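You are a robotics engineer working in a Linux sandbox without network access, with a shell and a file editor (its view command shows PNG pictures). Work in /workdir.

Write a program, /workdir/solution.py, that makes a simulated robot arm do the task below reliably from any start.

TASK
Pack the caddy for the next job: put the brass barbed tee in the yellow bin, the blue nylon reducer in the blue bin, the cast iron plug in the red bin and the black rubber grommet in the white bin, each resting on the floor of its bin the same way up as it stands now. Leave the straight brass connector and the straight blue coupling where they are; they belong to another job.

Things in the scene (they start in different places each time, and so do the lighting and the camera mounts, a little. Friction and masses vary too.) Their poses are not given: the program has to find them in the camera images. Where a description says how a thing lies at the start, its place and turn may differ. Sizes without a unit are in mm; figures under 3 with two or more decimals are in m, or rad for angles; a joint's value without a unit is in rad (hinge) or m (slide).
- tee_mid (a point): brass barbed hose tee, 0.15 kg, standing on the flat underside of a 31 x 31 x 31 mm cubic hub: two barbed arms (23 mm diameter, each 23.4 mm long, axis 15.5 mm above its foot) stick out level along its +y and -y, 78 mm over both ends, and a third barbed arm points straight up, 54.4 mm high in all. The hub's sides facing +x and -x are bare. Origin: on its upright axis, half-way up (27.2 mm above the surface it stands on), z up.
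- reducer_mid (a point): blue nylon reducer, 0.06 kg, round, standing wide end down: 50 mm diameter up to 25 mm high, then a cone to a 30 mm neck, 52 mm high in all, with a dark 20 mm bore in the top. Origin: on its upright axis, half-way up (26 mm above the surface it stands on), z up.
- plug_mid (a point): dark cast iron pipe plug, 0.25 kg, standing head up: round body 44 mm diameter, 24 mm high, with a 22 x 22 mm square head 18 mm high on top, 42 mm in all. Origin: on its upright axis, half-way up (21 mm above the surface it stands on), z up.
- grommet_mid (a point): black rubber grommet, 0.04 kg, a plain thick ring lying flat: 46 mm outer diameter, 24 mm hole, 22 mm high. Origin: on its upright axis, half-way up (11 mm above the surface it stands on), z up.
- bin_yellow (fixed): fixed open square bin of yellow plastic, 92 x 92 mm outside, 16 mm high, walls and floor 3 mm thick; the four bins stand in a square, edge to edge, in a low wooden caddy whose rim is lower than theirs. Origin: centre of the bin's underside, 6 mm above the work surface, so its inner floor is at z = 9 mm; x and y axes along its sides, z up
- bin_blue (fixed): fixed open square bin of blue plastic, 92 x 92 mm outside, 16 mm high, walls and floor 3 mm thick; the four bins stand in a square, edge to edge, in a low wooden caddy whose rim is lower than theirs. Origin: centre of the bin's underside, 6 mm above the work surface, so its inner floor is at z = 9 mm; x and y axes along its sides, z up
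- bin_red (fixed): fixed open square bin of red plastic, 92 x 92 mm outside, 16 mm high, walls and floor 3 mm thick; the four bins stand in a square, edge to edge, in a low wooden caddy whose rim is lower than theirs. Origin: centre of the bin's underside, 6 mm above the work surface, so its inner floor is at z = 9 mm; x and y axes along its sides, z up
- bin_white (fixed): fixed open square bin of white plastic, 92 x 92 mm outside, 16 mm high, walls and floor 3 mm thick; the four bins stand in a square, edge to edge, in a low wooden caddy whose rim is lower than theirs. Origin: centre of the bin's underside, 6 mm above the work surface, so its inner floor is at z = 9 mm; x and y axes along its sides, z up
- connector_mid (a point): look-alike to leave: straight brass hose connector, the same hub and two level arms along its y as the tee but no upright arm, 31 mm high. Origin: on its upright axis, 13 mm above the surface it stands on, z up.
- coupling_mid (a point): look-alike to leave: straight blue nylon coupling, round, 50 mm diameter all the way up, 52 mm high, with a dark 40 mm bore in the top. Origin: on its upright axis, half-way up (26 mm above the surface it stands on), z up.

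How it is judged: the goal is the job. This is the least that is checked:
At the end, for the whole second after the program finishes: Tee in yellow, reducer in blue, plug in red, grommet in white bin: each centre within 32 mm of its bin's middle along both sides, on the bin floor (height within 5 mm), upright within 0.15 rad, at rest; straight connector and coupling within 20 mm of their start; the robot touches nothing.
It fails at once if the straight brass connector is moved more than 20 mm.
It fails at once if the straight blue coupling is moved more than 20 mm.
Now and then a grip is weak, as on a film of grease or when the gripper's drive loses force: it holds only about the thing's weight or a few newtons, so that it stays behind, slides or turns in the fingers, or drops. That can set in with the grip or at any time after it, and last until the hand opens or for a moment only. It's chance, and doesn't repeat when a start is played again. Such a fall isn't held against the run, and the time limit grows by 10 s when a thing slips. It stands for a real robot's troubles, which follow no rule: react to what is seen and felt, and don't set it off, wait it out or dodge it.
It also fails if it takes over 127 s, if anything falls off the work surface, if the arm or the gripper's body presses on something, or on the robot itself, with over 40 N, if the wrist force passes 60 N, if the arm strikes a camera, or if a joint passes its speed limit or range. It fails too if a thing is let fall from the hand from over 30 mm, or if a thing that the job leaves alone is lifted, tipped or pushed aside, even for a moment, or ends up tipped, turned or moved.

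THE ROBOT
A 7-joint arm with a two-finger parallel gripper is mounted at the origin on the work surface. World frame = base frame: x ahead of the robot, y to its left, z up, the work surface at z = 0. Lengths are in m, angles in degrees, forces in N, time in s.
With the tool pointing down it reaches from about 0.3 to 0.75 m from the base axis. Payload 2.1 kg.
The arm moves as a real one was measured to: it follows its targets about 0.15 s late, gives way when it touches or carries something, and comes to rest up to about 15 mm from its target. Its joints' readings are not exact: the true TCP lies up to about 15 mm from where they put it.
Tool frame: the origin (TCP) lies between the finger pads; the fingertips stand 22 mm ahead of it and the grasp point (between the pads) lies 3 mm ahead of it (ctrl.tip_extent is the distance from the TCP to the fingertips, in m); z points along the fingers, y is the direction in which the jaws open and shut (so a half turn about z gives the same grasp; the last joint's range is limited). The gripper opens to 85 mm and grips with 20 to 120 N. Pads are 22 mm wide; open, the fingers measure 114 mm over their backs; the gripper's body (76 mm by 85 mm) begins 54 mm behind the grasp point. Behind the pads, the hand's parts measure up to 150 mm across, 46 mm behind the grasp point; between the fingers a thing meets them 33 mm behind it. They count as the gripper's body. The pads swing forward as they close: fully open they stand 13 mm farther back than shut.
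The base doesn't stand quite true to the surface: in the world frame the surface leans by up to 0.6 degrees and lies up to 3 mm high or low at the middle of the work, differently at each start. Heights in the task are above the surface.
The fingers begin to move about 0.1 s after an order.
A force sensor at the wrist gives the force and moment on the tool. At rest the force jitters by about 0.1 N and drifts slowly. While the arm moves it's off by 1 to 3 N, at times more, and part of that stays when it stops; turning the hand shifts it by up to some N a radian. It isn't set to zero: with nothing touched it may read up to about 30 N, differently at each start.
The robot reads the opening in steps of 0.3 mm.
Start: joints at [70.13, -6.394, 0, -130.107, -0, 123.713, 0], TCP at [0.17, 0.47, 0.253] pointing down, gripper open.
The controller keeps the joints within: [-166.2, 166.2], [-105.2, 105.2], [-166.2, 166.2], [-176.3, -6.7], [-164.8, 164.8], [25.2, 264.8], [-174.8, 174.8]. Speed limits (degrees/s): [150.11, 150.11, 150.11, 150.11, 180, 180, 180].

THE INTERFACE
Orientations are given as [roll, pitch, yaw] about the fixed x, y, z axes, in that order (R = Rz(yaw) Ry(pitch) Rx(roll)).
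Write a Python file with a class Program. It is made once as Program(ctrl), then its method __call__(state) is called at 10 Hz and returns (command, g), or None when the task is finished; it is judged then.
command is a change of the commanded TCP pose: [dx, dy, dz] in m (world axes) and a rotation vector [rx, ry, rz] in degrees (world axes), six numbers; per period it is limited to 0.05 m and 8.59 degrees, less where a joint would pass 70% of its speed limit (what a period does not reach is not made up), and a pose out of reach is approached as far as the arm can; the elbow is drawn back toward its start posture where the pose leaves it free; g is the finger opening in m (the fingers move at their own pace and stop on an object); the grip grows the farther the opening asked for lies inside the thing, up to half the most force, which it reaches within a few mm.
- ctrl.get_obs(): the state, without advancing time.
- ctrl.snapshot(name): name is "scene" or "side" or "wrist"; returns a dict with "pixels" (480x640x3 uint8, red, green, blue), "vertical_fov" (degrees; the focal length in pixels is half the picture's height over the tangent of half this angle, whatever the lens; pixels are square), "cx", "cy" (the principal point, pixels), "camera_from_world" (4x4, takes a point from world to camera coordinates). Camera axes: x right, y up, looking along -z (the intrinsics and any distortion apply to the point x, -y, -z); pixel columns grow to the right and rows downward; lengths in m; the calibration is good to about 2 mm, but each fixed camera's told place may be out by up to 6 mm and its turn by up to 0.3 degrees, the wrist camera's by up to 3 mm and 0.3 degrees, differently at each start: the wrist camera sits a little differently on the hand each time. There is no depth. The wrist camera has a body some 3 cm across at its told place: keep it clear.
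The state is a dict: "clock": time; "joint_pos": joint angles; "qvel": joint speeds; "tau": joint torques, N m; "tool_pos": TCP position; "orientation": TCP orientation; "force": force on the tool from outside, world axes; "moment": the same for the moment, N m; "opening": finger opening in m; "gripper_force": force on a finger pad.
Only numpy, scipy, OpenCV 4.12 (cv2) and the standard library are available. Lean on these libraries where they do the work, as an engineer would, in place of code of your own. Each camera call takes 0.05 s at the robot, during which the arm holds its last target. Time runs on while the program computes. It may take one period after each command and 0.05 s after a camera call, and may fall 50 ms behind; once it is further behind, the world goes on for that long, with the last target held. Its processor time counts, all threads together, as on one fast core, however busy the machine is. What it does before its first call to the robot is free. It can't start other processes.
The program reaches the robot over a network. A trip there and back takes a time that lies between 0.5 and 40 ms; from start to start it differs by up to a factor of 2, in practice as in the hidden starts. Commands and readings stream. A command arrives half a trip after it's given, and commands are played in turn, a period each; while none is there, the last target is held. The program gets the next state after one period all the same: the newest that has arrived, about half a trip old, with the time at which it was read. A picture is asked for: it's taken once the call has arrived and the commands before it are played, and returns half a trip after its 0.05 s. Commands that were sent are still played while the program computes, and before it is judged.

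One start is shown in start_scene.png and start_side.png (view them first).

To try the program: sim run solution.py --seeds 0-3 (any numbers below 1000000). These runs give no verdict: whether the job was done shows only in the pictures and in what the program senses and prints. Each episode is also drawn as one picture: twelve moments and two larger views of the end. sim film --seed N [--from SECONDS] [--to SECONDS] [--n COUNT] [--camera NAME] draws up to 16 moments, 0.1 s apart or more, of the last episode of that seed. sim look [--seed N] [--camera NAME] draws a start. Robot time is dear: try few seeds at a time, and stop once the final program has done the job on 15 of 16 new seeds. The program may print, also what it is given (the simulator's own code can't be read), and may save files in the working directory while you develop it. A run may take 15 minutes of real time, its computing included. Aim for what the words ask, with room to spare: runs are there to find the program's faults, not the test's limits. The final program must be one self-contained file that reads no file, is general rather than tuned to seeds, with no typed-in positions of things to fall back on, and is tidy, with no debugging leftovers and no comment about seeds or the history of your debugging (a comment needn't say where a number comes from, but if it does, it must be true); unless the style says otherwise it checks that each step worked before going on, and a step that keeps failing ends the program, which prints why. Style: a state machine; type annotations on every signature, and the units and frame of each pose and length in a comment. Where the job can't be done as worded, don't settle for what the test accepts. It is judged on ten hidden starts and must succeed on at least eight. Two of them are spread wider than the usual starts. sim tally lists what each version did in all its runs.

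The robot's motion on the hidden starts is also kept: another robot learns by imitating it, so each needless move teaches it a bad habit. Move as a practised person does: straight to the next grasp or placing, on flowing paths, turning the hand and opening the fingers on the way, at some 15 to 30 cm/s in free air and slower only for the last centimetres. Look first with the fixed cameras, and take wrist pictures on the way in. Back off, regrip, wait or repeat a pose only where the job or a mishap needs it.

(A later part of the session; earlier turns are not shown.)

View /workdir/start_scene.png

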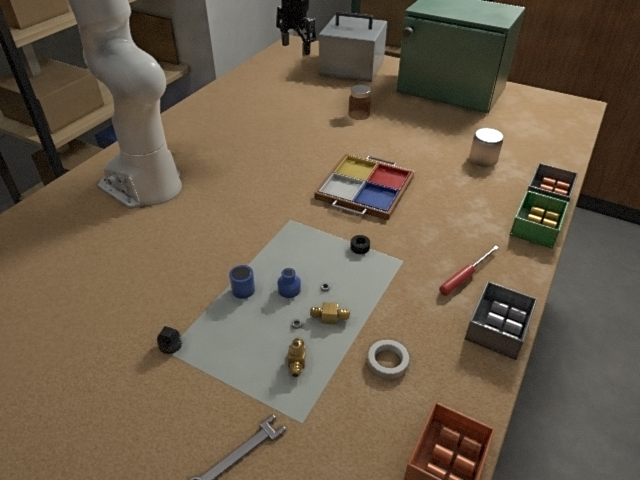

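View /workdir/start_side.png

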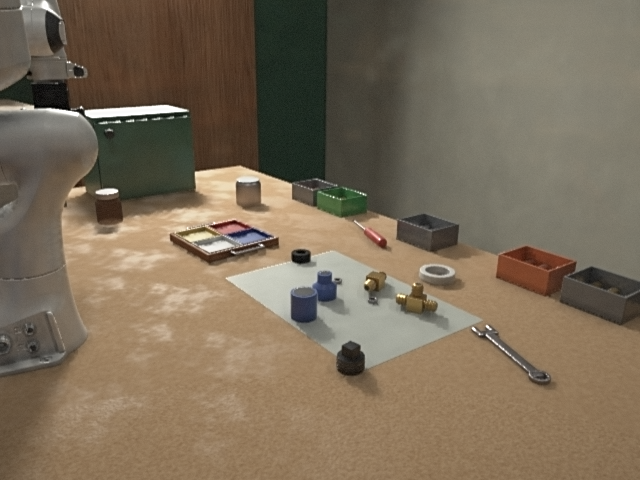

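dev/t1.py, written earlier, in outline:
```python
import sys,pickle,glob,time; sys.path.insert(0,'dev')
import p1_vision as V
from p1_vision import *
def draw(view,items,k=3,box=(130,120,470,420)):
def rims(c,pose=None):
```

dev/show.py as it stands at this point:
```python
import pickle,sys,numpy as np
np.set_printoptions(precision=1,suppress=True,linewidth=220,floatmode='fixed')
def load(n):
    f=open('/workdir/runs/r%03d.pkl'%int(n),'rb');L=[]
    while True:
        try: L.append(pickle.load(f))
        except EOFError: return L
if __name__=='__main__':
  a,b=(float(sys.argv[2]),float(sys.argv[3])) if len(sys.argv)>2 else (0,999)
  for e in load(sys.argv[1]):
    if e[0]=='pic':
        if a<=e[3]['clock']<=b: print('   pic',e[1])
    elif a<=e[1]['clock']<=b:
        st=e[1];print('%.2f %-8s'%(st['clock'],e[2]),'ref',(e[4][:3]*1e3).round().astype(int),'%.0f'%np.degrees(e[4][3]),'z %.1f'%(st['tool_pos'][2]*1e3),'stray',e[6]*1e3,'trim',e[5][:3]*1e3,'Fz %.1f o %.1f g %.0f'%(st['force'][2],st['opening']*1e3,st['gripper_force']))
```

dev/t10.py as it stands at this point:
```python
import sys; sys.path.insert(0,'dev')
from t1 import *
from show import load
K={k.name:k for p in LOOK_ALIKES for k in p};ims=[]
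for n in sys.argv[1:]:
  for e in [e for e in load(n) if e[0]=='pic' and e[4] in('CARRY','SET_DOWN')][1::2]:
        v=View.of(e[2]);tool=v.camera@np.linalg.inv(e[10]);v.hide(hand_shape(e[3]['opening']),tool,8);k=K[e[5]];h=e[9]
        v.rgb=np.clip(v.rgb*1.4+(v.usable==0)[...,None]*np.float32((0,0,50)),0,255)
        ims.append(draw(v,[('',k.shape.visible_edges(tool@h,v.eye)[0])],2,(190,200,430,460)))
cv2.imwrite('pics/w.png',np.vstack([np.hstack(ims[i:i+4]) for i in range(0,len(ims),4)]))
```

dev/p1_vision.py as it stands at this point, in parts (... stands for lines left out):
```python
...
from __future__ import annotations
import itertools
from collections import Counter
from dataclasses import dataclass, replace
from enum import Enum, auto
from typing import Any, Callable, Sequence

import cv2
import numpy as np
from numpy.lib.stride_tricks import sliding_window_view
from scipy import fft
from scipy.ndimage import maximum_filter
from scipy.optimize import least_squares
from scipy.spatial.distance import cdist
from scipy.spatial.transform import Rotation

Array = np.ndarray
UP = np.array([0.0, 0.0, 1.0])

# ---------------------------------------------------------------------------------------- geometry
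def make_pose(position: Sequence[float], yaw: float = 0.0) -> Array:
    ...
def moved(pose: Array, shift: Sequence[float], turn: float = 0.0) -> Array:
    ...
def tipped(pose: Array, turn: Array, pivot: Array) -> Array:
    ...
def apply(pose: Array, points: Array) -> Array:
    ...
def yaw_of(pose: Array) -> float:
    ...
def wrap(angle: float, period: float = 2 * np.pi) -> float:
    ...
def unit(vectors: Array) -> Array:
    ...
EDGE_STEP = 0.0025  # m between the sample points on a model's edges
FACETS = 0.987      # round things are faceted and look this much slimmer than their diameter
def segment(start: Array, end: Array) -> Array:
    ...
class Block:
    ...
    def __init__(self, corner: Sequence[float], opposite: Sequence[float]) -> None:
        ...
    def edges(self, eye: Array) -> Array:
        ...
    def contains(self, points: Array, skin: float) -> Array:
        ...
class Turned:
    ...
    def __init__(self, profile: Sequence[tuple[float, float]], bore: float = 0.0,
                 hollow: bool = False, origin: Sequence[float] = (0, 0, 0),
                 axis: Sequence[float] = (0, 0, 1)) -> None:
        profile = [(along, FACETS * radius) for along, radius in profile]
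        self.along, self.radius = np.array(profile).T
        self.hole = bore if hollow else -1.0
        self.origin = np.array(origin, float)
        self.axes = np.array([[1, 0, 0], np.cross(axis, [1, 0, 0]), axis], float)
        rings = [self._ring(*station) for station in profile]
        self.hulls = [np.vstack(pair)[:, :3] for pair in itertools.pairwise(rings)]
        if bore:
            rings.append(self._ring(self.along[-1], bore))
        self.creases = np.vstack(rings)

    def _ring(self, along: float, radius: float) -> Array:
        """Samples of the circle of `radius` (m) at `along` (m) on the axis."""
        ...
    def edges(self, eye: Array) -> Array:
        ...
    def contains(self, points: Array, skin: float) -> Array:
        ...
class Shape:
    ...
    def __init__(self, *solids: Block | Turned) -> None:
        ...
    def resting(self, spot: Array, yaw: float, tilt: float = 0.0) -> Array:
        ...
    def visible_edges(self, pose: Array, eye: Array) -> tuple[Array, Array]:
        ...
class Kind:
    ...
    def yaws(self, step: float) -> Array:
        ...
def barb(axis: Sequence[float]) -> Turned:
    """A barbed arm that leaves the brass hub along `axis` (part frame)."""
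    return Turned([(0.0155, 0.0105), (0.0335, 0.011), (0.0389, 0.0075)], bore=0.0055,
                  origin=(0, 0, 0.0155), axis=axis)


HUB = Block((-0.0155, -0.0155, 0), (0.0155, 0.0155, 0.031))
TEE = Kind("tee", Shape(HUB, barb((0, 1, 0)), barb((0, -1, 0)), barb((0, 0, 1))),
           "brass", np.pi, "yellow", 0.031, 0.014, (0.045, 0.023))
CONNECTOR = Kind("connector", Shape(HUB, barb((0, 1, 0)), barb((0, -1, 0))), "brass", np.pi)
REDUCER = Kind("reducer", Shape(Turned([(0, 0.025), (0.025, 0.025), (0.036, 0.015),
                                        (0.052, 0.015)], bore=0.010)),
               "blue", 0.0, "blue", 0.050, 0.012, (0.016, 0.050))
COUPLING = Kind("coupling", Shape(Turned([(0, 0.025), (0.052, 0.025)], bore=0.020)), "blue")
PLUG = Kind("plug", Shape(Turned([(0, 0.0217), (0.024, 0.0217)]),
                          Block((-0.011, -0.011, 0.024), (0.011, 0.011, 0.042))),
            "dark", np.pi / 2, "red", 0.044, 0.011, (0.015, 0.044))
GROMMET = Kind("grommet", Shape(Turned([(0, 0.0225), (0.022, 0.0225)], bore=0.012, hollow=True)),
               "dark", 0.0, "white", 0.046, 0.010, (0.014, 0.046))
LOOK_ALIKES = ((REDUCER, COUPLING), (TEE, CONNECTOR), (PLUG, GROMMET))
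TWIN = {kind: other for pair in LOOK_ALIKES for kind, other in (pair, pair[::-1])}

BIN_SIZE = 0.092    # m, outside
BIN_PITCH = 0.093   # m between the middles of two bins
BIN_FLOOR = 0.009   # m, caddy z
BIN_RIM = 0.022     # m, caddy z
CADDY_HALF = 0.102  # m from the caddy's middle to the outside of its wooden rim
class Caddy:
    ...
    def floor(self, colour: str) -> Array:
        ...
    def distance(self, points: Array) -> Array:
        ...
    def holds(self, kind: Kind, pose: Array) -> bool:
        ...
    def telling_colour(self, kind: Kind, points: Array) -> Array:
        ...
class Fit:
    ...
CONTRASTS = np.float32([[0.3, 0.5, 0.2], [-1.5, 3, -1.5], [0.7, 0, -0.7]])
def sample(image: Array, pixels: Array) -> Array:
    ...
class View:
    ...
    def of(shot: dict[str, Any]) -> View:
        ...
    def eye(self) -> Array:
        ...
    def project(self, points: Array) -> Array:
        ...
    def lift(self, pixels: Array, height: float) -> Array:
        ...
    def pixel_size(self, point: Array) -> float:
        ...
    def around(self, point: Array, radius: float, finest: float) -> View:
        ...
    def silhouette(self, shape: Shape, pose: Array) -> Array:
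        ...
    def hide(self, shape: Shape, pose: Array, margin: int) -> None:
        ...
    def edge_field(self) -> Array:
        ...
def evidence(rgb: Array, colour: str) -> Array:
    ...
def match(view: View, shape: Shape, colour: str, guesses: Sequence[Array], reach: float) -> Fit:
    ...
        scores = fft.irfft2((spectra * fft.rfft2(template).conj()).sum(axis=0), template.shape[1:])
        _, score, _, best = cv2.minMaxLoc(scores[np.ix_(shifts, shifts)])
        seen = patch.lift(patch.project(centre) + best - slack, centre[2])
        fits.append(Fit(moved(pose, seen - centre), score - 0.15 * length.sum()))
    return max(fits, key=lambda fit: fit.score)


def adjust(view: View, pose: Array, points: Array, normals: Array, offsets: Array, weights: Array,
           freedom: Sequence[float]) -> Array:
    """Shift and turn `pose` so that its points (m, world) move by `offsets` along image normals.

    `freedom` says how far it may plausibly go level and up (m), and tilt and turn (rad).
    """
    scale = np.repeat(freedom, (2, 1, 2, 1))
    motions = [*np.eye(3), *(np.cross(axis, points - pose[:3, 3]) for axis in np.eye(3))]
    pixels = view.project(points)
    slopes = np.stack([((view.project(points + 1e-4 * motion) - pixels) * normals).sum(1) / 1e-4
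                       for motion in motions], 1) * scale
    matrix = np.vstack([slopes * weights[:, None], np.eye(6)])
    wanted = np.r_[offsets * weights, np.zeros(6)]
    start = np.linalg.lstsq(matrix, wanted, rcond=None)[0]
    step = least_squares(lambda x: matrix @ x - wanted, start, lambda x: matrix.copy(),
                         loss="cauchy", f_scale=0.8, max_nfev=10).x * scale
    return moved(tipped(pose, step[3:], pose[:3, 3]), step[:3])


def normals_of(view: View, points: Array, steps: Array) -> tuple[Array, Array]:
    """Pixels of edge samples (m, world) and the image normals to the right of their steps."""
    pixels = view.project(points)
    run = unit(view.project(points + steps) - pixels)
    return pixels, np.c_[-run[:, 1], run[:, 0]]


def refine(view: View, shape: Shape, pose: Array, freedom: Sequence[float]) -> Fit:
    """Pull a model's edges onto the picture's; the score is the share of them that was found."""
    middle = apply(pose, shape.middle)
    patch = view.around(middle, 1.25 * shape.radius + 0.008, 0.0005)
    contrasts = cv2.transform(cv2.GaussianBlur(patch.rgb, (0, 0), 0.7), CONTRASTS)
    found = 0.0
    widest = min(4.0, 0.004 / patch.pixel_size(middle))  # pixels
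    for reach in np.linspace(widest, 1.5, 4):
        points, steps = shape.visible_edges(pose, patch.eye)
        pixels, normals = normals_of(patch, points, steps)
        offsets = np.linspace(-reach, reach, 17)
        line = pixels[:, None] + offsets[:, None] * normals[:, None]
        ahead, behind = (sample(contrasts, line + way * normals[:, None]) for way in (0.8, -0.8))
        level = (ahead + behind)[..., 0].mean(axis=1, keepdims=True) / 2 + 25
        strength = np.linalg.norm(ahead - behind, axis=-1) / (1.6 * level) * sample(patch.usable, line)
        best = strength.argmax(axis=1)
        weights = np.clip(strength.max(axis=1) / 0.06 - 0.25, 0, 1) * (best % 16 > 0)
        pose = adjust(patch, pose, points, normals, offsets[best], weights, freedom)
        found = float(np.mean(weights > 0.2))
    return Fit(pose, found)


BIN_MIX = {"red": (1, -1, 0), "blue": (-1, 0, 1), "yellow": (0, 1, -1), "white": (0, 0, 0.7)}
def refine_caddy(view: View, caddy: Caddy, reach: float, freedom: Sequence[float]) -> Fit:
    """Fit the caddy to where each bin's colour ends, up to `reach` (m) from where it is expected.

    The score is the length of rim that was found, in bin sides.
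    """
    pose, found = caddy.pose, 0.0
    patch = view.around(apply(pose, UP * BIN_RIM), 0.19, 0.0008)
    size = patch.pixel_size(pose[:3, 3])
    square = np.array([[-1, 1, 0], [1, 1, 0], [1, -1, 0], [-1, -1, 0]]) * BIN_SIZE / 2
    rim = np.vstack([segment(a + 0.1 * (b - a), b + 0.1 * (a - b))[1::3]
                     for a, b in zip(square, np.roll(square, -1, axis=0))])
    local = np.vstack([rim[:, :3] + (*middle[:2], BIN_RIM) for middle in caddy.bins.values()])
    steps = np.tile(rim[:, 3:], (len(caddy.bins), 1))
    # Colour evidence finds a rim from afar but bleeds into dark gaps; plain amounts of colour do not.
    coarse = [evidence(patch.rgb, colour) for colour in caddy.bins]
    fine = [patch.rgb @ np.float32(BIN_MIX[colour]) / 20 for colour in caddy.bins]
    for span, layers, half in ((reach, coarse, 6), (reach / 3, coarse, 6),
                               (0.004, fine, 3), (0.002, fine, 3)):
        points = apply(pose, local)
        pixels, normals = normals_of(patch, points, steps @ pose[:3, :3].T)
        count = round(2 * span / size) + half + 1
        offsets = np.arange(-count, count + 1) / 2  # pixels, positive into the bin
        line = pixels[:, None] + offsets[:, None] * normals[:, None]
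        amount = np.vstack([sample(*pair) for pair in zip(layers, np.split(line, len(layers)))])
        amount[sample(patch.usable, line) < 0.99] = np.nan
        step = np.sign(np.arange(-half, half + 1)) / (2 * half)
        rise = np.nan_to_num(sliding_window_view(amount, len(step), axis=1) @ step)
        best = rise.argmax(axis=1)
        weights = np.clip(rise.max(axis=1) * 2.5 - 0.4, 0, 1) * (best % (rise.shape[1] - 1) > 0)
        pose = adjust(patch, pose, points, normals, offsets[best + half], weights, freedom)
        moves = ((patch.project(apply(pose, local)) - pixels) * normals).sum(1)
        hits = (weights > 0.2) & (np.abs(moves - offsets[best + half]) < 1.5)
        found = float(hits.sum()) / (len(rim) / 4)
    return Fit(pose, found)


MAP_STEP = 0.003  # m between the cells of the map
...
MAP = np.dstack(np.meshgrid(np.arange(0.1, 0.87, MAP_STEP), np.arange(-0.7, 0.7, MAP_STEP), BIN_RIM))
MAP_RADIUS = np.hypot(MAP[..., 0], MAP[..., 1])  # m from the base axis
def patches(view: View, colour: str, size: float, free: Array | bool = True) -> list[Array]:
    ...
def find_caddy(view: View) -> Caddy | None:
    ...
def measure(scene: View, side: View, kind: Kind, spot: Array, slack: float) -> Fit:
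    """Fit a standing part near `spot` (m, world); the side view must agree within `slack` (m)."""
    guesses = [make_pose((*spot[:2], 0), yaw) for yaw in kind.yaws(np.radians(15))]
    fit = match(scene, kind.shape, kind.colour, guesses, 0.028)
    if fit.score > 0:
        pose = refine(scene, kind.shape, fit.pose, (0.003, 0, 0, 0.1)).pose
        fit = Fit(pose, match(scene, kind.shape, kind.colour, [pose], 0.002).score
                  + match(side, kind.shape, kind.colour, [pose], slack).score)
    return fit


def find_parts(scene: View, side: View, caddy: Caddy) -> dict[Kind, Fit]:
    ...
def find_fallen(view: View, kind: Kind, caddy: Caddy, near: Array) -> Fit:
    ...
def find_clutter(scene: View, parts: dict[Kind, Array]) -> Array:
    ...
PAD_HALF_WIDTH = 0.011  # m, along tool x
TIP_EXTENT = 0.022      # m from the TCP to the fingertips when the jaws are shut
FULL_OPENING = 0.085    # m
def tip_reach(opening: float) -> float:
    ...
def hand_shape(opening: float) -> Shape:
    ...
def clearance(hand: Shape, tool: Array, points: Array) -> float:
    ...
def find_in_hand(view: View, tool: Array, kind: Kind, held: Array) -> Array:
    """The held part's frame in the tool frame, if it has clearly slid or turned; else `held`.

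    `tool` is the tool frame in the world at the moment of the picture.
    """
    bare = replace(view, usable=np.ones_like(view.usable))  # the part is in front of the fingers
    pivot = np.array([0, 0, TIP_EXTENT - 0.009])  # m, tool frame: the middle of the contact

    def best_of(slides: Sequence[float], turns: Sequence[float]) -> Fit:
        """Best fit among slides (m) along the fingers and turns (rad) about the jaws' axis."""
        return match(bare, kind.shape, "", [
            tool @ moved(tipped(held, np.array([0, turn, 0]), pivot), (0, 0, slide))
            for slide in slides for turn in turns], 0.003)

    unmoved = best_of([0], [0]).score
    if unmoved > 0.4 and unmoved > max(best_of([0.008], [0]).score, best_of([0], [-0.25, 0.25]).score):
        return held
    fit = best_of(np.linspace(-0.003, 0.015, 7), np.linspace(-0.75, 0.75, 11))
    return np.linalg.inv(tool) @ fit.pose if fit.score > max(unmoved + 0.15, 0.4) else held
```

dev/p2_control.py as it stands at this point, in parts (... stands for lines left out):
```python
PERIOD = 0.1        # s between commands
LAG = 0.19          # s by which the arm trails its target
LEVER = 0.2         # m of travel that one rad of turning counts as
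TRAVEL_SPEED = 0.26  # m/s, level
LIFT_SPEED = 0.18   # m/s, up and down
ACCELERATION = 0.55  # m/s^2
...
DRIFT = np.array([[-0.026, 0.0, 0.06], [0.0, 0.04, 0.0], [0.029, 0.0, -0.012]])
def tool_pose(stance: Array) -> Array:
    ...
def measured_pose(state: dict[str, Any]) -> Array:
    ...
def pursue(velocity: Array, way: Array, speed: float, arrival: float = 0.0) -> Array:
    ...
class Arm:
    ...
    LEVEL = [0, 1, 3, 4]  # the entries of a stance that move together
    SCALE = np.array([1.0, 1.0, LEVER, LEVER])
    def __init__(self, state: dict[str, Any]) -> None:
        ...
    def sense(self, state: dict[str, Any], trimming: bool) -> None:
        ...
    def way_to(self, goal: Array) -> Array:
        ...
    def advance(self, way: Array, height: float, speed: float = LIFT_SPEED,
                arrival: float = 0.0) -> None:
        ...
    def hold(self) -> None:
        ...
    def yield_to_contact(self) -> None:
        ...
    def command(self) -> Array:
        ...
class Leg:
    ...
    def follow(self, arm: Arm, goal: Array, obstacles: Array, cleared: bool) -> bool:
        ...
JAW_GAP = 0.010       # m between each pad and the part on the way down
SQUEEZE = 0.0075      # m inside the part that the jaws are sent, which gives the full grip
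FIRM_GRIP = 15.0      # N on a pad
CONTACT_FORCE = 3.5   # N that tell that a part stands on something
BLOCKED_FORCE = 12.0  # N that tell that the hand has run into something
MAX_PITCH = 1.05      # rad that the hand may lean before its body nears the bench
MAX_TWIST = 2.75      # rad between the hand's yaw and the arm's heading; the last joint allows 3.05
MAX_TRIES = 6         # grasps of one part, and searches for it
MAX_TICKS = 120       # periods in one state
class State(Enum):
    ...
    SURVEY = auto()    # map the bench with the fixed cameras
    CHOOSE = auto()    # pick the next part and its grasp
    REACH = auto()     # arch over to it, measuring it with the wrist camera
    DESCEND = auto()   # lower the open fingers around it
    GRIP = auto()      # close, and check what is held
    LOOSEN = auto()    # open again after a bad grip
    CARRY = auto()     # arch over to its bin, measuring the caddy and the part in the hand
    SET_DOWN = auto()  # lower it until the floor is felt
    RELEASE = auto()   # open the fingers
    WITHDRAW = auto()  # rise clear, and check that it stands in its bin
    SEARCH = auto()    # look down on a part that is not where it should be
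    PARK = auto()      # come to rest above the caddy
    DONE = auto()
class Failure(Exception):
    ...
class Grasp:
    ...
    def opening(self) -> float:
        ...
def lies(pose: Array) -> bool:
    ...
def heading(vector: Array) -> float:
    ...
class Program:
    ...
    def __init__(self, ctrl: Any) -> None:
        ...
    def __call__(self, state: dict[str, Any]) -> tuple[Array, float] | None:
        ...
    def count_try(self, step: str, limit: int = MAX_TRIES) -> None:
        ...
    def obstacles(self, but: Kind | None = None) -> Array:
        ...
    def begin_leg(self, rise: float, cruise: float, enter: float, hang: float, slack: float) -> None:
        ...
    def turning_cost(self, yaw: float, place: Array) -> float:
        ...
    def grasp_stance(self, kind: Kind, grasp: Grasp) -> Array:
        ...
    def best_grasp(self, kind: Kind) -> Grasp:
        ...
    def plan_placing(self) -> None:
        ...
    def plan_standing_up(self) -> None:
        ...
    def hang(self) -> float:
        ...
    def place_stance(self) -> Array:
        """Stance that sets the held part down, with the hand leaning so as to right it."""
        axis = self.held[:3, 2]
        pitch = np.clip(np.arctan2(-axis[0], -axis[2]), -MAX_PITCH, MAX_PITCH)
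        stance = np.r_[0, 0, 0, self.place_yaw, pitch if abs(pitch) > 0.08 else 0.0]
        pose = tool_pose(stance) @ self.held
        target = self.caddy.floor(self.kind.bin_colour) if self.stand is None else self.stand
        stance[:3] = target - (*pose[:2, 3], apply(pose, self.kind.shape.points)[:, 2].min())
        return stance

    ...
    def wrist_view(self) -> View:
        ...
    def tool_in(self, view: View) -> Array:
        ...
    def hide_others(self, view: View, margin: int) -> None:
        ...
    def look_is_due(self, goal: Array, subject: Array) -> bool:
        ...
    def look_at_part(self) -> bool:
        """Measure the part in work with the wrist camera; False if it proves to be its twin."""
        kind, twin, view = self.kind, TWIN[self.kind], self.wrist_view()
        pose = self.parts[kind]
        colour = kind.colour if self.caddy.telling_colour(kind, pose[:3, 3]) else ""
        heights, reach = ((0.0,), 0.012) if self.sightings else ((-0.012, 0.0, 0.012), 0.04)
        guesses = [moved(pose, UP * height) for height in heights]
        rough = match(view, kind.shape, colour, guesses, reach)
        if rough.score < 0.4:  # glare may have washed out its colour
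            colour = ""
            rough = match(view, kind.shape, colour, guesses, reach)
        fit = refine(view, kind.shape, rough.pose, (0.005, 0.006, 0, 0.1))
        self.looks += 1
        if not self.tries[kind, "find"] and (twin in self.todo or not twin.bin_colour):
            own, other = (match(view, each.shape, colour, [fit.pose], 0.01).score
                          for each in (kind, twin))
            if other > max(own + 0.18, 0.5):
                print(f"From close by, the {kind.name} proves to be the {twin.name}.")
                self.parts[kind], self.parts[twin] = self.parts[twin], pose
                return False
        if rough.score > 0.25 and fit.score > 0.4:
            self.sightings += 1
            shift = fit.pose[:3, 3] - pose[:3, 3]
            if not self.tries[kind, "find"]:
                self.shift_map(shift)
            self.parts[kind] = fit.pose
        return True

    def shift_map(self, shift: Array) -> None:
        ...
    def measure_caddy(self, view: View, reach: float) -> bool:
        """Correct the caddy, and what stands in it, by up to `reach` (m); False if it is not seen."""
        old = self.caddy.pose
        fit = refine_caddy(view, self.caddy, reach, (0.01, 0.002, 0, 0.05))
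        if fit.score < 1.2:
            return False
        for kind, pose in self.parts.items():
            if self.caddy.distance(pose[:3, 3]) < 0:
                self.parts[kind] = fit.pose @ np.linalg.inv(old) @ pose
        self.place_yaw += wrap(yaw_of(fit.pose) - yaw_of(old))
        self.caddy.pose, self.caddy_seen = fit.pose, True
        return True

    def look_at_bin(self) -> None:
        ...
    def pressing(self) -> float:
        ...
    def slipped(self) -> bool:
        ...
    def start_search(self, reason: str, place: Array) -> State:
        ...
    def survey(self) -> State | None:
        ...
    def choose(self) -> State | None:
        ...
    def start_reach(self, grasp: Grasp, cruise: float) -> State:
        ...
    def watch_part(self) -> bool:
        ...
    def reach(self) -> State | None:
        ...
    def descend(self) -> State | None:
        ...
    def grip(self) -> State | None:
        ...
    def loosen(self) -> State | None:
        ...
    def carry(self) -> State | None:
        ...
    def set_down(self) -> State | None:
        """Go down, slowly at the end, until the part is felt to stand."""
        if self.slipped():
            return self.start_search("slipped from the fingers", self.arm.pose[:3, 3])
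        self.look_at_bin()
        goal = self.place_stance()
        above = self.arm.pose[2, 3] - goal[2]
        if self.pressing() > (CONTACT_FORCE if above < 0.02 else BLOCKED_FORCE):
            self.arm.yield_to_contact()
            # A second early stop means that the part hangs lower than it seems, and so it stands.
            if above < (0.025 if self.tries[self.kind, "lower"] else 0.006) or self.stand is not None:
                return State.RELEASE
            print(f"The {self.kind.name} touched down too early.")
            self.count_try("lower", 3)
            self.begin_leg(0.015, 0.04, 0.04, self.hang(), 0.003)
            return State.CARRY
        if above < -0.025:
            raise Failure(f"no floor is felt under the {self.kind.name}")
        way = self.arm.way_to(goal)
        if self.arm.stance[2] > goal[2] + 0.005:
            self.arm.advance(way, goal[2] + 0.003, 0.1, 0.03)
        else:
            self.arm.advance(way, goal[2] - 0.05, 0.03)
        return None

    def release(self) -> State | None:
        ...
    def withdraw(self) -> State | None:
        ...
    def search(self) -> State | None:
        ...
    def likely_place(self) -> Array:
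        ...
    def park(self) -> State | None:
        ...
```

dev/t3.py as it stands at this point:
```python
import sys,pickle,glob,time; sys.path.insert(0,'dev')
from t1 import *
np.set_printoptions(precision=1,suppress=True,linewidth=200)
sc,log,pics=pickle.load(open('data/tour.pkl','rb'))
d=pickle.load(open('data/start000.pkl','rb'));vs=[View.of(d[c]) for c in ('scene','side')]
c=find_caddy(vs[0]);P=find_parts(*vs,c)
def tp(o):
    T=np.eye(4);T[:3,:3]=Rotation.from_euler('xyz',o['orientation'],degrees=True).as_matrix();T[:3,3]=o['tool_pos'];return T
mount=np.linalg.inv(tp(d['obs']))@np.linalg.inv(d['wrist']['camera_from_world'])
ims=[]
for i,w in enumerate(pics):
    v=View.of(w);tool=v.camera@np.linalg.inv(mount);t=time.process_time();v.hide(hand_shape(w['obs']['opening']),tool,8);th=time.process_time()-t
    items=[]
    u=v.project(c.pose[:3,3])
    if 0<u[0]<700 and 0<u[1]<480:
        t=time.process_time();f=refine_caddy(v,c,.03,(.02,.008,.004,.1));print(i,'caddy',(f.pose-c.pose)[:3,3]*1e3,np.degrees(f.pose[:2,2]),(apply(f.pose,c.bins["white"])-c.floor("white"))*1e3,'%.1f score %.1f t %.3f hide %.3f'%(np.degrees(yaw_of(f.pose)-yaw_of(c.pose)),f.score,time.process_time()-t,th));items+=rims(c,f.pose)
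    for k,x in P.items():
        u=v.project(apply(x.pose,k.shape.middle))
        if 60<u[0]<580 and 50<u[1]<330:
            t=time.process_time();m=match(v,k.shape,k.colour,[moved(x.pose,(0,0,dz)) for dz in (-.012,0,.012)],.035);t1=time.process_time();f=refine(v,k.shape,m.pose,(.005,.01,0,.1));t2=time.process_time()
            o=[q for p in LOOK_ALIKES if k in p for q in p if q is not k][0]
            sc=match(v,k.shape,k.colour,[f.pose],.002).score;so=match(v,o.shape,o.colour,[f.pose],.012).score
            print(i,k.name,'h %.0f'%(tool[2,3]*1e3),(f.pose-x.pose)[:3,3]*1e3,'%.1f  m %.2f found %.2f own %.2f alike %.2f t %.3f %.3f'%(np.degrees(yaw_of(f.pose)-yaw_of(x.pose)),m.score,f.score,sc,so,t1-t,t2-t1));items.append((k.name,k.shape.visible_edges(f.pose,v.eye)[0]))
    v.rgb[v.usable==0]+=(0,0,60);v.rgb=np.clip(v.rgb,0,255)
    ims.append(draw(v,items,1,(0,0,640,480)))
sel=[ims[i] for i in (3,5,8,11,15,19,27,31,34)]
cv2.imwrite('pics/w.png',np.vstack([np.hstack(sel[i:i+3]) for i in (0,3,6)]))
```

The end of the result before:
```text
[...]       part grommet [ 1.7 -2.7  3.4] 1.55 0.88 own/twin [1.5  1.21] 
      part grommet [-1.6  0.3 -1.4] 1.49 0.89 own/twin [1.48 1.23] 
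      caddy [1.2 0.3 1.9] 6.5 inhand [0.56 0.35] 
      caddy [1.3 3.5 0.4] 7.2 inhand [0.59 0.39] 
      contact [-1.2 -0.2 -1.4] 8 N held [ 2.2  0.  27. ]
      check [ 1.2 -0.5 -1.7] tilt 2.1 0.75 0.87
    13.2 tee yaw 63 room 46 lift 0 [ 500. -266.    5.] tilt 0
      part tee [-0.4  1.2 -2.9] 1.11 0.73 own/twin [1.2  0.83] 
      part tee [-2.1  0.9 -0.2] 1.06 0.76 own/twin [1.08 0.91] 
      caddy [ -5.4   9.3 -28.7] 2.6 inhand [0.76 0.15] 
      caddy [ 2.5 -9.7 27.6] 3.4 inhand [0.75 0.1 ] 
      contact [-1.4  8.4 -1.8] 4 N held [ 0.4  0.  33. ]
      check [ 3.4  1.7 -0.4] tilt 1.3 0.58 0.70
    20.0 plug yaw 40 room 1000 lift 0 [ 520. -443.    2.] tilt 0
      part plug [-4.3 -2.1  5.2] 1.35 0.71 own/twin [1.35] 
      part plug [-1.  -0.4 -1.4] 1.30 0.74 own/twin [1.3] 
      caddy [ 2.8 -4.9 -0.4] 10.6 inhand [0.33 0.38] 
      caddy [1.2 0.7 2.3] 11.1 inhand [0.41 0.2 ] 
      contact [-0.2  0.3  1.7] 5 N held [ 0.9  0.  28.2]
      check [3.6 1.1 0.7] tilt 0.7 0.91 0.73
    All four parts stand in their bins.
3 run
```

```bash
cd /workdir; cat > dev/t10.py <<'E'
import sys; sys.path.insert(0,'dev')
from t1 import *
from show import load
K={k.name:k for p in LOOK_ALIKES for k in p};ims=[]
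for a in sys.argv[1:]:
        n,name,i=a.split(':')
        e=[e for e in load(n) if e[0]=='pic' and e[4] in('CARRY','SET_DOWN') and e[5]==name][int(i)]
        v=View.of(e[2]);tool=v.camera@np.linalg.inv(e[10]);k=K[e[5]];h=e[9]
        r=find_in_hand(v,tool,k,h);print(a,((r-h)[:3,3]*1e3).round(1),(r-h)[0,2].round(2))
        ims.append(draw(v,[('',k.shape.visible_edges(tool@h,v.eye)[0])]+rims(Caddy(e[7],e[8])),1,(0,0,640,480)))
cv2.imwrite('pics/w.png',np.vstack([np.hstack(ims[i:i+3]) for i in range(0,len(ims),3)]))
E
python3 dev/t10.py 6:grommet:0 6:grommet:1 6:tee:0 6:tee:1 7:tee:0 5:plug:0; python3 dev/show.py 6 21.3 26.6 | cut -c1-130
```

View /workdir/pics/w.png

```text
6:grommet:0 [0.0 0.0 0.0] 0.0
6:grommet:1 [ 1.3 -1.3 -4.5] -0.3
6:tee:0 [ 3.0  0.0 -3.1] -0.0
6:tee:1 [0.0 0.0 0.0] 0.0
7:tee:0 [0.0 0.0 0.0] 0.0
5:plug:0 [0.0 0.0 0.0] 0.0
21.30 GRIP     ref [ 675 -268   32] -22 z 29.7 stray [ 2.1 -1.0 -3.5] trim [-1.4  2.3  3.2] Fz 0.3 o 50.9 g 0
21.40 GRIP     ref [ 675 -268   32] -22 z 28.7 stray [ 2.6 -0.4 -3.0] trim [-1.4  2.3  3.2] Fz 0.7 o 40.3 g 0
21.50 CARRY    ref [ 675 -268   41] -22 z 30.0 stray [ 3.1  0.3 -1.7] trim [-1.4  2.3  3.2] Fz -0.0 o 30.2 g 63
21.60 CARRY    ref [ 675 -268   55] -22 z 30.6 stray [ 2.4  1.0 -1.2] trim [-2.6  1.9  3.8] Fz -0.5 o 30.2 g 63
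21.70 CARRY    ref [ 673 -263   73] -21 z 31.5 stray [ 1.3  1.1 -1.1] trim [-2.6  1.6  4.0] Fz -1.6 o 30.2 g 63
21.80 CARRY    ref [ 670 -253   89] -20 z 39.4 stray [ 0.6  0.6 -2.5] trim [-2.4  1.6  4.3] Fz -2.1 o 30.2 g 63
21.90 CARRY    ref [ 666 -239  100] -18 z 56.5 stray [ 1.6 -0.1 -0.1] trim [-3.3  1.8  4.3] Fz -0.8 o 30.2 g 63
22.00 CARRY    ref [ 660 -220  108] -15 z 78.3 stray [ 2.8 -1.2  3.9] trim [-3.9  2.1  4.2] Fz -0.7 o 30.2 g 63
22.10 CARRY    ref [ 654 -197  110] -12 z 97.7 stray [ 2.0 -0.6  7.8] trim [-3.9  2.1  3.9] Fz -0.1 o 30.2 g 63
22.20 CARRY    ref [ 647 -175  110] -8 z 110.1 stray [1.0 0.2 8.9] trim [-4.0  2.0  3.7] Fz 1.2 o 30.2 g 63
22.30 CARRY    ref [ 640 -152  110] -5 z 114.6 stray [0.8 0.9 6.5] trim [-4.0  2.0  3.5] Fz 0.3 o 30.2 g 63
22.40 CARRY    ref [ 634 -130  110] -2 z 113.6 stray [-0.1  2.3  3.2] trim [-4.0  2.0  3.5] Fz -1.9 o 30.2 g 63
22.50 CARRY    ref [ 627 -107  110] 1 z 111.2 stray [-1.2  4.3  0.8] trim [-3.9  1.9  3.5] Fz -1.4 o 30.2 g 63
22.60 CARRY    ref [620 -84 110] 4 z 109.7 stray [-1.1  4.9 -0.7] trim [-3.9  1.8  3.5] Fz -0.9 o 30.2 g 63
22.70 CARRY    ref [614 -62 110] 7 z 109.5 stray [-1.2  4.6 -0.9] trim [-3.9  1.7  3.5] Fz -1.6 o 30.2 g 63
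22.80 CARRY    ref [607 -39 110] 11 z 109.9 stray [-1.6  4.3 -0.5] trim [-3.9  1.7  3.5] Fz -1.0 o 30.2 g 63
22.90 CARRY    ref [600 -17 110] 14 z 110.3 stray [-2.1  4.4 -0.1] trim [-3.8  1.6  3.5] Fz -0.6 o 30.2 g 63
23.00 CARRY    ref [594   6 110] 17 z 110.3 stray [-2.6  4.7 -0.0] trim [-3.8  1.5  3.5] Fz 0.2 o 30.2 g 63
23.10 CARRY    ref [587  28 110] 20 z 110.2 stray [-2.9  4.9 -0.3] trim [-3.7  1.4  3.5] Fz -0.4 o 30.2 g 63
23.20 CARRY    ref [580  51 110] 23 z 109.9 stray [-3.0  4.9 -0.5] trim [-3.7  1.3  3.5] Fz -0.7 o 30.2 g 63
23.30 CARRY    ref [574  73 110] 26 z 109.8 stray [-3.0  4.8 -0.6] trim [-3.6  1.3  3.5] Fz -1.2 o 30.2 g 63
23.40 CARRY    ref [567  96 110] 30 z 109.7 stray [-3.0  4.7 -0.7] trim [-3.6  1.2  3.5] Fz -0.6 o 30.2 g 63
23.50 CARRY    ref [560 119 106] 33 z 109.6 stray [-3.0  4.7 -0.8] trim [-3.5  1.1  3.5] Fz -0.9 o 30.2 g 63
23.60 CARRY    ref [554 140 100] 36 z 109.5 stray [-2.9  4.8 -0.9] trim [-3.5  1.0  3.6] Fz 0.7 o 30.2 g 63
23.70 CARRY    ref [549 158  94] 38 z 108.4 stray [-2.4  4.7 -1.4] trim [-3.4  0.9  3.6] Fz 0.5 o 30.2 g 63
   pic wrist
23.80 CARRY    ref [544 171  92] 40 z 105.5 stray [-2.3  4.3  0.1] trim [-3.4  0.9  3.6] Fz 0.3 o 30.2 g 63
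24.12 CARRY    ref [541 180  84] 42 z 95.5 stray [-3.2  1.4  1.2] trim [-2.3  0.4  3.2] Fz -1.1 o 30.2 g 63
24.22 CARRY    ref [539 186  81] 43 z 95.3 stray [-2.6 -0.4  1.3] trim [-1.6  0.8  2.7] Fz -0.3 o 30.2 g 63
24.32 SET_DOWN ref [538 187  72] 43 z 92.9 stray [-1.0 -4.0  2.2] trim [-1.6  1.2  2.6] Fz 1.0 o 30.2 g 63
   pic wrist
24.42 SET_DOWN ref [539 190  62] 43 z 86.8 stray [-2.0  0.6  3.4] trim [-1.5  1.1  2.4] Fz -0.9 o 30.2 g 63
24.58 SET_DOWN ref [539 190  54] 43 z 74.9 stray [-4.1  6.9  0.8] trim [-0.4 -0.8  2.3] Fz -0.5 o 30.2 g 63
24.68 SET_DOWN ref [539 190  51] 43 z 68.6 stray [-3.1  5.2 -2.4] trim [ 0.5 -2.4  3.0] Fz -0.6 o 30.2 g 63
24.78 SET_DOWN ref [539 190  48] 43 z 61.0 stray [-2.6  0.9 -0.2] trim [ 0.8 -1.3  3.0] Fz -0.3 o 30.2 g 63
24.88 SET_DOWN ref [539 190  45] 43 z 53.5 stray [-2.3 -0.8 -0.1] trim [ 1.4 -0.8  2.9] Fz -1.4 o 30.2 g 63
24.98 SET_DOWN ref [539 190  42] 43 z 49.3 stray [-2.1 -1.3 -1.3] trim [ 2.0 -0.9  3.3] Fz -1.0 o 30.2 g 63
25.08 SET_DOWN ref [539 190  39] 43 z 47.5 stray [-1.9 -0.5 -0.0] trim [ 2.4 -0.8  3.2] Fz -0.6 o 30.2 g 63
25.18 SET_DOWN ref [539 190  36] 43 z 46.2 stray [-1.8  0.1  1.6] trim [ 2.8 -0.8  2.5] Fz 0.0 o 30.2 g 63
25.28 SET_DOWN ref [539 190  33] 43 z 44.0 stray [-1.6 -0.2  2.5] trim [ 3.2 -0.8  1.9] Fz 0.1 o 30.2 g 63
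25.38 SET_DOWN ref [539 190  30] 43 z 40.8 stray [-1.5 -1.0  2.3] trim [ 3.6 -0.3  1.5] Fz -0.3 o 30.2 g 63
25.48 SET_DOWN ref [539 190  27] 43 z 38.2 stray [-1.0 -1.4  2.7] trim [3.7 0.1 0.9] Fz 1.5 o 30.2 g 63
25.58 RELEASE  ref [539 190  37] 43 z 38.1 stray [-0.4 -1.3  5.5] trim [ 3.6  0.3 -0.8] Fz 8.6 o 30.2 g 64
25.68 RELEASE  ref [539 190  37] 43 z 38.0 stray [-0.3 -1.2  8.5] trim [ 3.6  0.3 -0.8] Fz 12.4 o 30.2 g 65
25.78 WITHDRAW ref [539 190  43] 43 z 37.0 stray [-0.5 -1.5  9.1] trim [ 3.6  0.3 -0.8] Fz 0.7 o 40.3 g 0
25.88 WITHDRAW ref [539 190  54] 43 z 36.3 stray [-0.7 -2.0 -0.8] trim [ 4.0  1.3 -0.6] Fz 1.0 o 41.0 g 0
25.98 WITHDRAW ref [539 190  70] 43 z 36.6 stray [-0.4 -1.8 -1.1] trim [ 4.0  1.7 -0.3] Fz 0.6 o 41.0 g 0
26.08 WITHDRAW ref [539 190  88] 43 z 39.8 stray [ 0.9 -0.6 -3.9] trim [3.4 1.4 0.6] Fz -0.5 o 41.0 g 0
26.18 WITHDRAW ref [539 190 106] 43 z 50.6 stray [ 5.3  1.6 -4.6] trim [1.0 0.6 1.0] Fz -0.9 o 41.0 g 0
26.28 WITHDRAW ref [539 190 121] 43 z 68.6 stray [ 7.9  2.1 -3.3] trim [-1.4  0.1  1.1] Fz -0.0 o 41.0 g 0
   pic wrist
26.38 PARK     ref [539 190 133] 43 z 90.6 stray [7.0 1.3 0.7] trim [-2.7  0.1  1.0] Fz -0.7 o 41.0 g 0
26.55 PARK     ref [539 190 142] 43 z 122.6 stray [ 1.8 -0.6  5.2] trim [-2.6  0.4  0.8] Fz 2.5 o 41.0 g 0
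```

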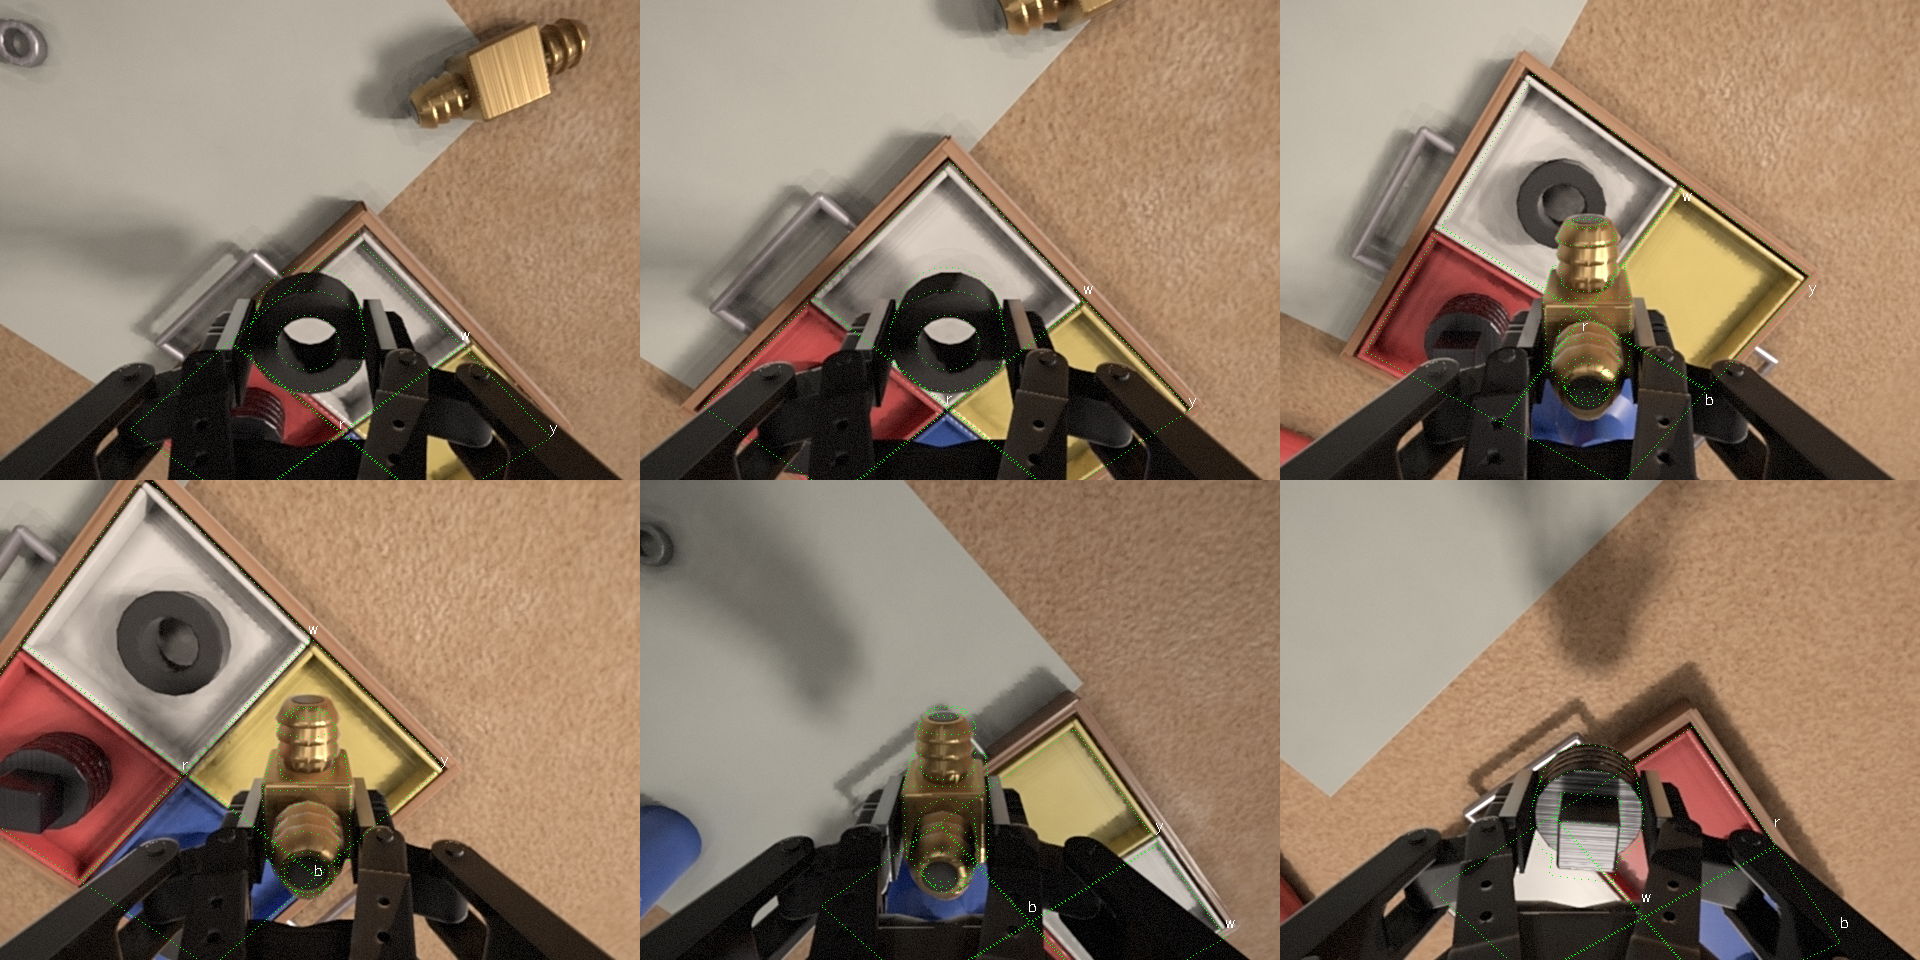

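```bash
cd /workdir; python3 - <<'E'
s=open('dev/p1_vision.py').read()
a=s.index("def adjust(");b=s.index("def normals_of(")
s=s[:a]+'''def adjust(view: View, pose: Array, points: Array, normals: Array, offsets: Array, weights: Array,
           prior: Array, freedom: Sequence[float]) -> Array:
    """Shift and turn `pose` so that its points (m, world) move by `offsets` along image normals.

    `freedom` says how far from the pose `prior` it may plausibly be: level and up (m), tilted and
    turned (rad).
    """
    scale = np.repeat(freedom, (2, 1, 2, 1)) + 1e-6
    motions = [*np.eye(3), *(np.cross(axis, points - pose[:3, 3]) for axis in np.eye(3))]
    pixels = view.project(points)
    slopes = np.stack([((view.project(points + 1e-4 * motion) - pixels) * normals).sum(1) / 1e-4
                       for motion in motions], 1) * scale
    back = np.r_[prior[:3, 3] - pose[:3, 3],
                 Rotation.from_matrix(prior[:3, :3] @ pose[:3, :3].T).as_rotvec()] / scale
    # Reweighted by hand, since a library's robust loss would discount the prior along with the
    # outliers. Neighbouring edge points err alike, so each counts for little.
    trust = 0.4 * weights
    for tolerance in (4.0, 2.0, 1.0, 1.0, 1.0, 1.0):  # pixels
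        step = np.linalg.lstsq(np.vstack([slopes * trust[:, None], np.eye(6)]),
                               np.r_[offsets * trust, back], rcond=None)[0]
        trust = 0.4 * weights / np.hypot(1, (slopes @ step - offsets) / tolerance)
    return moved(tipped(pose, (step * scale)[3:], pose[:3, 3]), (step * scale)[:3])


'''+s[b:]
s=s.replace("from scipy.optimize import least_squares\n","")
s=s.replace("offsets[best], weights, freedom)","offsets[best], weights, prior, freedom)").replace("offsets[best + half], weights, freedom)","offsets[best + half], weights, caddy.pose, freedom)")
s=s.replace("    found = 0.0\n    widest","    prior, found = pose, 0.0\n    widest")
s=s.replace('''        if bore:
            rings.append(self._ring(self.along[-1], bore))
''','''        if bore:
            rings.append(self._ring(self.along[-1], bore))
        if hollow:
            rings.append(self._ring(self.along[0], bore))
''')
s=s.replace("(0, 0.0217), (0.024, 0.0217)","(0, 0.022), (0.024, 0.022)").replace("(0, 0.0225), (0.022, 0.0225)","(0, 0.0226), (0.022, 0.0226)")
s=s.replace("fit.score > max(unmoved + 0.15, 0.4)","fit.score > max(unmoved + 0.25, 0.55)")
s=s.replace("(0.003, 0, 0, 0.1)","(0.005, 0, 0, 0.2)")
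open('dev/p1_vision.py','w').write(s)
s=open('dev/p2_control.py').read()
s=s.replace("refine_caddy(view, self.caddy, reach, (0.01, 0.002, 0, 0.05))","refine_caddy(view, self.caddy, reach, (0.015, 0.002, 0, 0.04))")
s=s.replace("if fit.score < 1.2:","if fit.score < 1.2 or abs(fit.pose[2, 3] - old[2, 3]) > 0.014:")
s=s.replace("(0.005, 0.006, 0, 0.1))\n        self.looks","(0.008, 0.008, 0, 0.15))\n        self.looks")
s=s.replace("pitch if abs(pitch) > 0.08 else 0.0","pitch if abs(pitch) > 0.12 else 0.0")
s=s.replace("else 0.006) or self.stand","else 0.0095) or self.stand")
s=s.replace('''        if above < -0.025:
            raise Failure(f"no floor is felt under the {self.kind.name}")
''','''        if above < (-0.007 if self.stand is None else -0.015):
            self.arm.yield_to_contact()  # it stands, and slippery fingers are sliding down it
            return State.RELEASE
''')
open('dev/p2_control.py','w').write(s)
E
cat > dev/t11.py <<'E'
import sys; sys.path.insert(0,'dev')
from t1 import *
from show import load
np.set_printoptions(precision=1,suppress=True,linewidth=200)
K={k.name:k for p in LOOK_ALIKES for k in p}
for n in sys.argv[1:]:
  for e in load(n):
    if e[0]!='pic' or e[1]!='wrist' or e[4]=='SURVEY': continue
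    v=View.of(e[2]);tool=v.camera@np.linalg.inv(e[10]);v.hide(hand_shape(e[3]['opening']),tool,8);k=K[e[5]]
    if e[4] in('CARRY','SET_DOWN'):
        t=time.process_time();r=find_in_hand(v,tool,k,e[9]);t=time.process_time()-t
        v.hide(k.shape,tool@e[9],12)
        for q,p in e[6].items(): v.hide(K[q].shape,p,6)
        c=Caddy(e[7],e[8]);t1=time.process_time();f=refine_caddy(v,c,.027,(.015,.002,0,.04))
        print(n,k.name[:4],'caddy',f.pose[:3,3]*1e3,'%.1f'%f.score,'t %.3f %.3f'%(t,time.process_time()-t1),'' if r is e[9] else 'SHIFT')
    elif e[4] in('REACH','DESCEND'):
        p=e[6][k.name];m=match(v,k.shape,k.colour,[moved(p,UP*z) for z in(-.012,0,.012)],.04);f=refine(v,k.shape,m.pose,(.008,.008,0,.15))
        print(n,k.name[:4],'part ',f.pose[:3,3]*1e3,'%.2f %.2f'%(m.score,f.score))
E
export OMP_NUM_THREADS=1 OPENBLAS_NUM_THREADS=1; python3 dev/t11.py 5 6 7 | paste - - ; python3 dev/t1.py | cut -c1-160 | awk '{print $1,$5,$10,$17,$24}' | paste - - - -
```

```text
5 plug part  [545.1 -62.2   6.4] 1.41 0.62	5 plug part  [546.2 -62.1   1.5] 1.05 0.78
5 plug caddy [587.3 239.9   3.2] 1.0 t 0.140 0.045 	5 plug caddy [588.0 242.0   3.0] 2.4 t 0.141 0.039 
5 plug caddy [587.9 242.4   3.3] 2.4 t 0.133 0.043 	5 plug caddy [587.8 242.3   4.4] 2.4 t 0.128 0.038 
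5 redu part  [ 444.0 -158.9   -1.6] 1.83 0.81	5 redu part  [ 442.7 -157.2   -1.5] 1.71 0.85
5 redu caddy [589.2 241.7   5.9] 5.8 t 0.014 0.033 	5 redu caddy [590.4 241.8   6.2] 8.1 t 0.014 0.038 
5 tee part  [ 520.9 -262.3   -2.4] 1.23 0.68	5 tee part  [ 519.0 -260.2   -3.4] 1.03 0.71
5 tee caddy [590.7 238.3   3.6] 10.3 t 0.022 0.036 	5 tee caddy [591.8 238.8   4.4] 12.2 t 0.022 0.039 
5 grom part  [ 567.8 -372.5    0.8] 1.67 0.87	5 grom part  [ 566.7 -370.9   -1.7] 1.59 0.91
5 grom caddy [588.1 237.5   1.7] 5.8 t 0.011 0.034 	5 grom caddy [588.8 239.1   0.9] 7.7 t 0.010 0.037 
6 plug part  [603.8 -59.3   7.4] 1.54 0.69	6 plug part  [601.8 -60.3   7.9] 1.39 0.78
6 plug caddy [580.9 137.1   6.8] 4.1 t 0.121 0.037 	6 plug caddy [581.7 138.7   5.8] 7.5 t 0.120 0.036 
6 redu part  [719.3 -72.3   7.5] 1.69 0.85	6 redu part  [716.9 -72.0   7.4] 1.61 0.78
6 redu caddy [583.6 135.8   6.6] 11.0 t 0.013 0.035 	6 redu caddy [585.3 137.5   8.1] 11.0 t 0.014 0.036 
6 grom part  [470.1 -88.8   9.3] 1.62 0.95	6 grom part  [468.1 -86.1   6.7] 1.50 0.90
6 grom caddy [579.3 141.9   8.0] 1.6 t 0.108 0.034 	6 grom caddy [581.3 141.8   6.4] 2.6 t 0.107 0.034 
6 tee part  [ 673.1 -267.5   -0.0] 0.79 0.63	6 tee part  [ 672.5 -266.1    3.4] 0.99 0.61
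6 tee caddy [583.4 139.5   7.7] 6.6 t 0.252 0.033 	6 tee caddy [584.2 141.3   9.7] 8.0 t 0.020 0.035 
7 redu part  [490.3 -71.4   3.7] 1.89 0.80	7 redu part  [487.1 -71.9   3.0] 1.66 0.81
7 redu caddy [500.8 142.7   3.8] 7.1 t 0.022 0.049 	7 redu caddy [503.2 141.8   4.8] 8.1 t 0.016 0.036 
7 grom part  [563.8 -93.1   6.0] 1.60 0.86	7 grom part  [562.3 -92.6   4.2] 1.54 0.85
7 grom caddy [504.4 142.0   5.9] 6.5 t 0.103 0.032 	7 grom caddy [505.7 145.5   6.8] 7.2 t 0.105 0.034 
7 tee part  [ 499.2 -265.0    2.5] 1.11 0.70	7 tee part  [ 497.2 -264.2    1.7] 1.09 0.77
7 tee caddy [501.4 141.6   7.0] 2.5 t 0.021 0.031 	7 tee caddy [505.4 145.5 -21.7] 3.2 t 0.020 0.033 
7 plug part  [ 516.5 -444.7    4.7] 1.39 0.75	7 plug part  [ 515.5 -444.7    3.6] 1.31 0.79
7 plug caddy [505.5 140.3   5.8] 11.6 t 0.117 0.031 	7 plug caddy [506.9 141.1   6.0] 10.6 t 0.012 0.035 
000 9.1 2.89 1.06 0.73	001 15.6 2.44 0.72 1.17	002 13.7 2.83 0.81 1.25	003 12.3 2.79 0.54 0.85
004 13.2 2.65 0.64 1.36	005 15.3 2.69 0.90 0.81	006 13.4 2.87 0.79 1.28	007 12.1 2.09 0.80 1.34
008 11.7 2.12 0.31 1.03	009 14.4 2.73 0.71 1.27	010 11.7 2.06 0.41 0.50	011 14.5 2.73 0.74 1.31
012 14.0 2.13 1.06 0.95	013 14.4 2.26 0.47 0.99	014 15.4 3.01 0.84 0.97	015 14.1 2.67 0.87 1.22
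```

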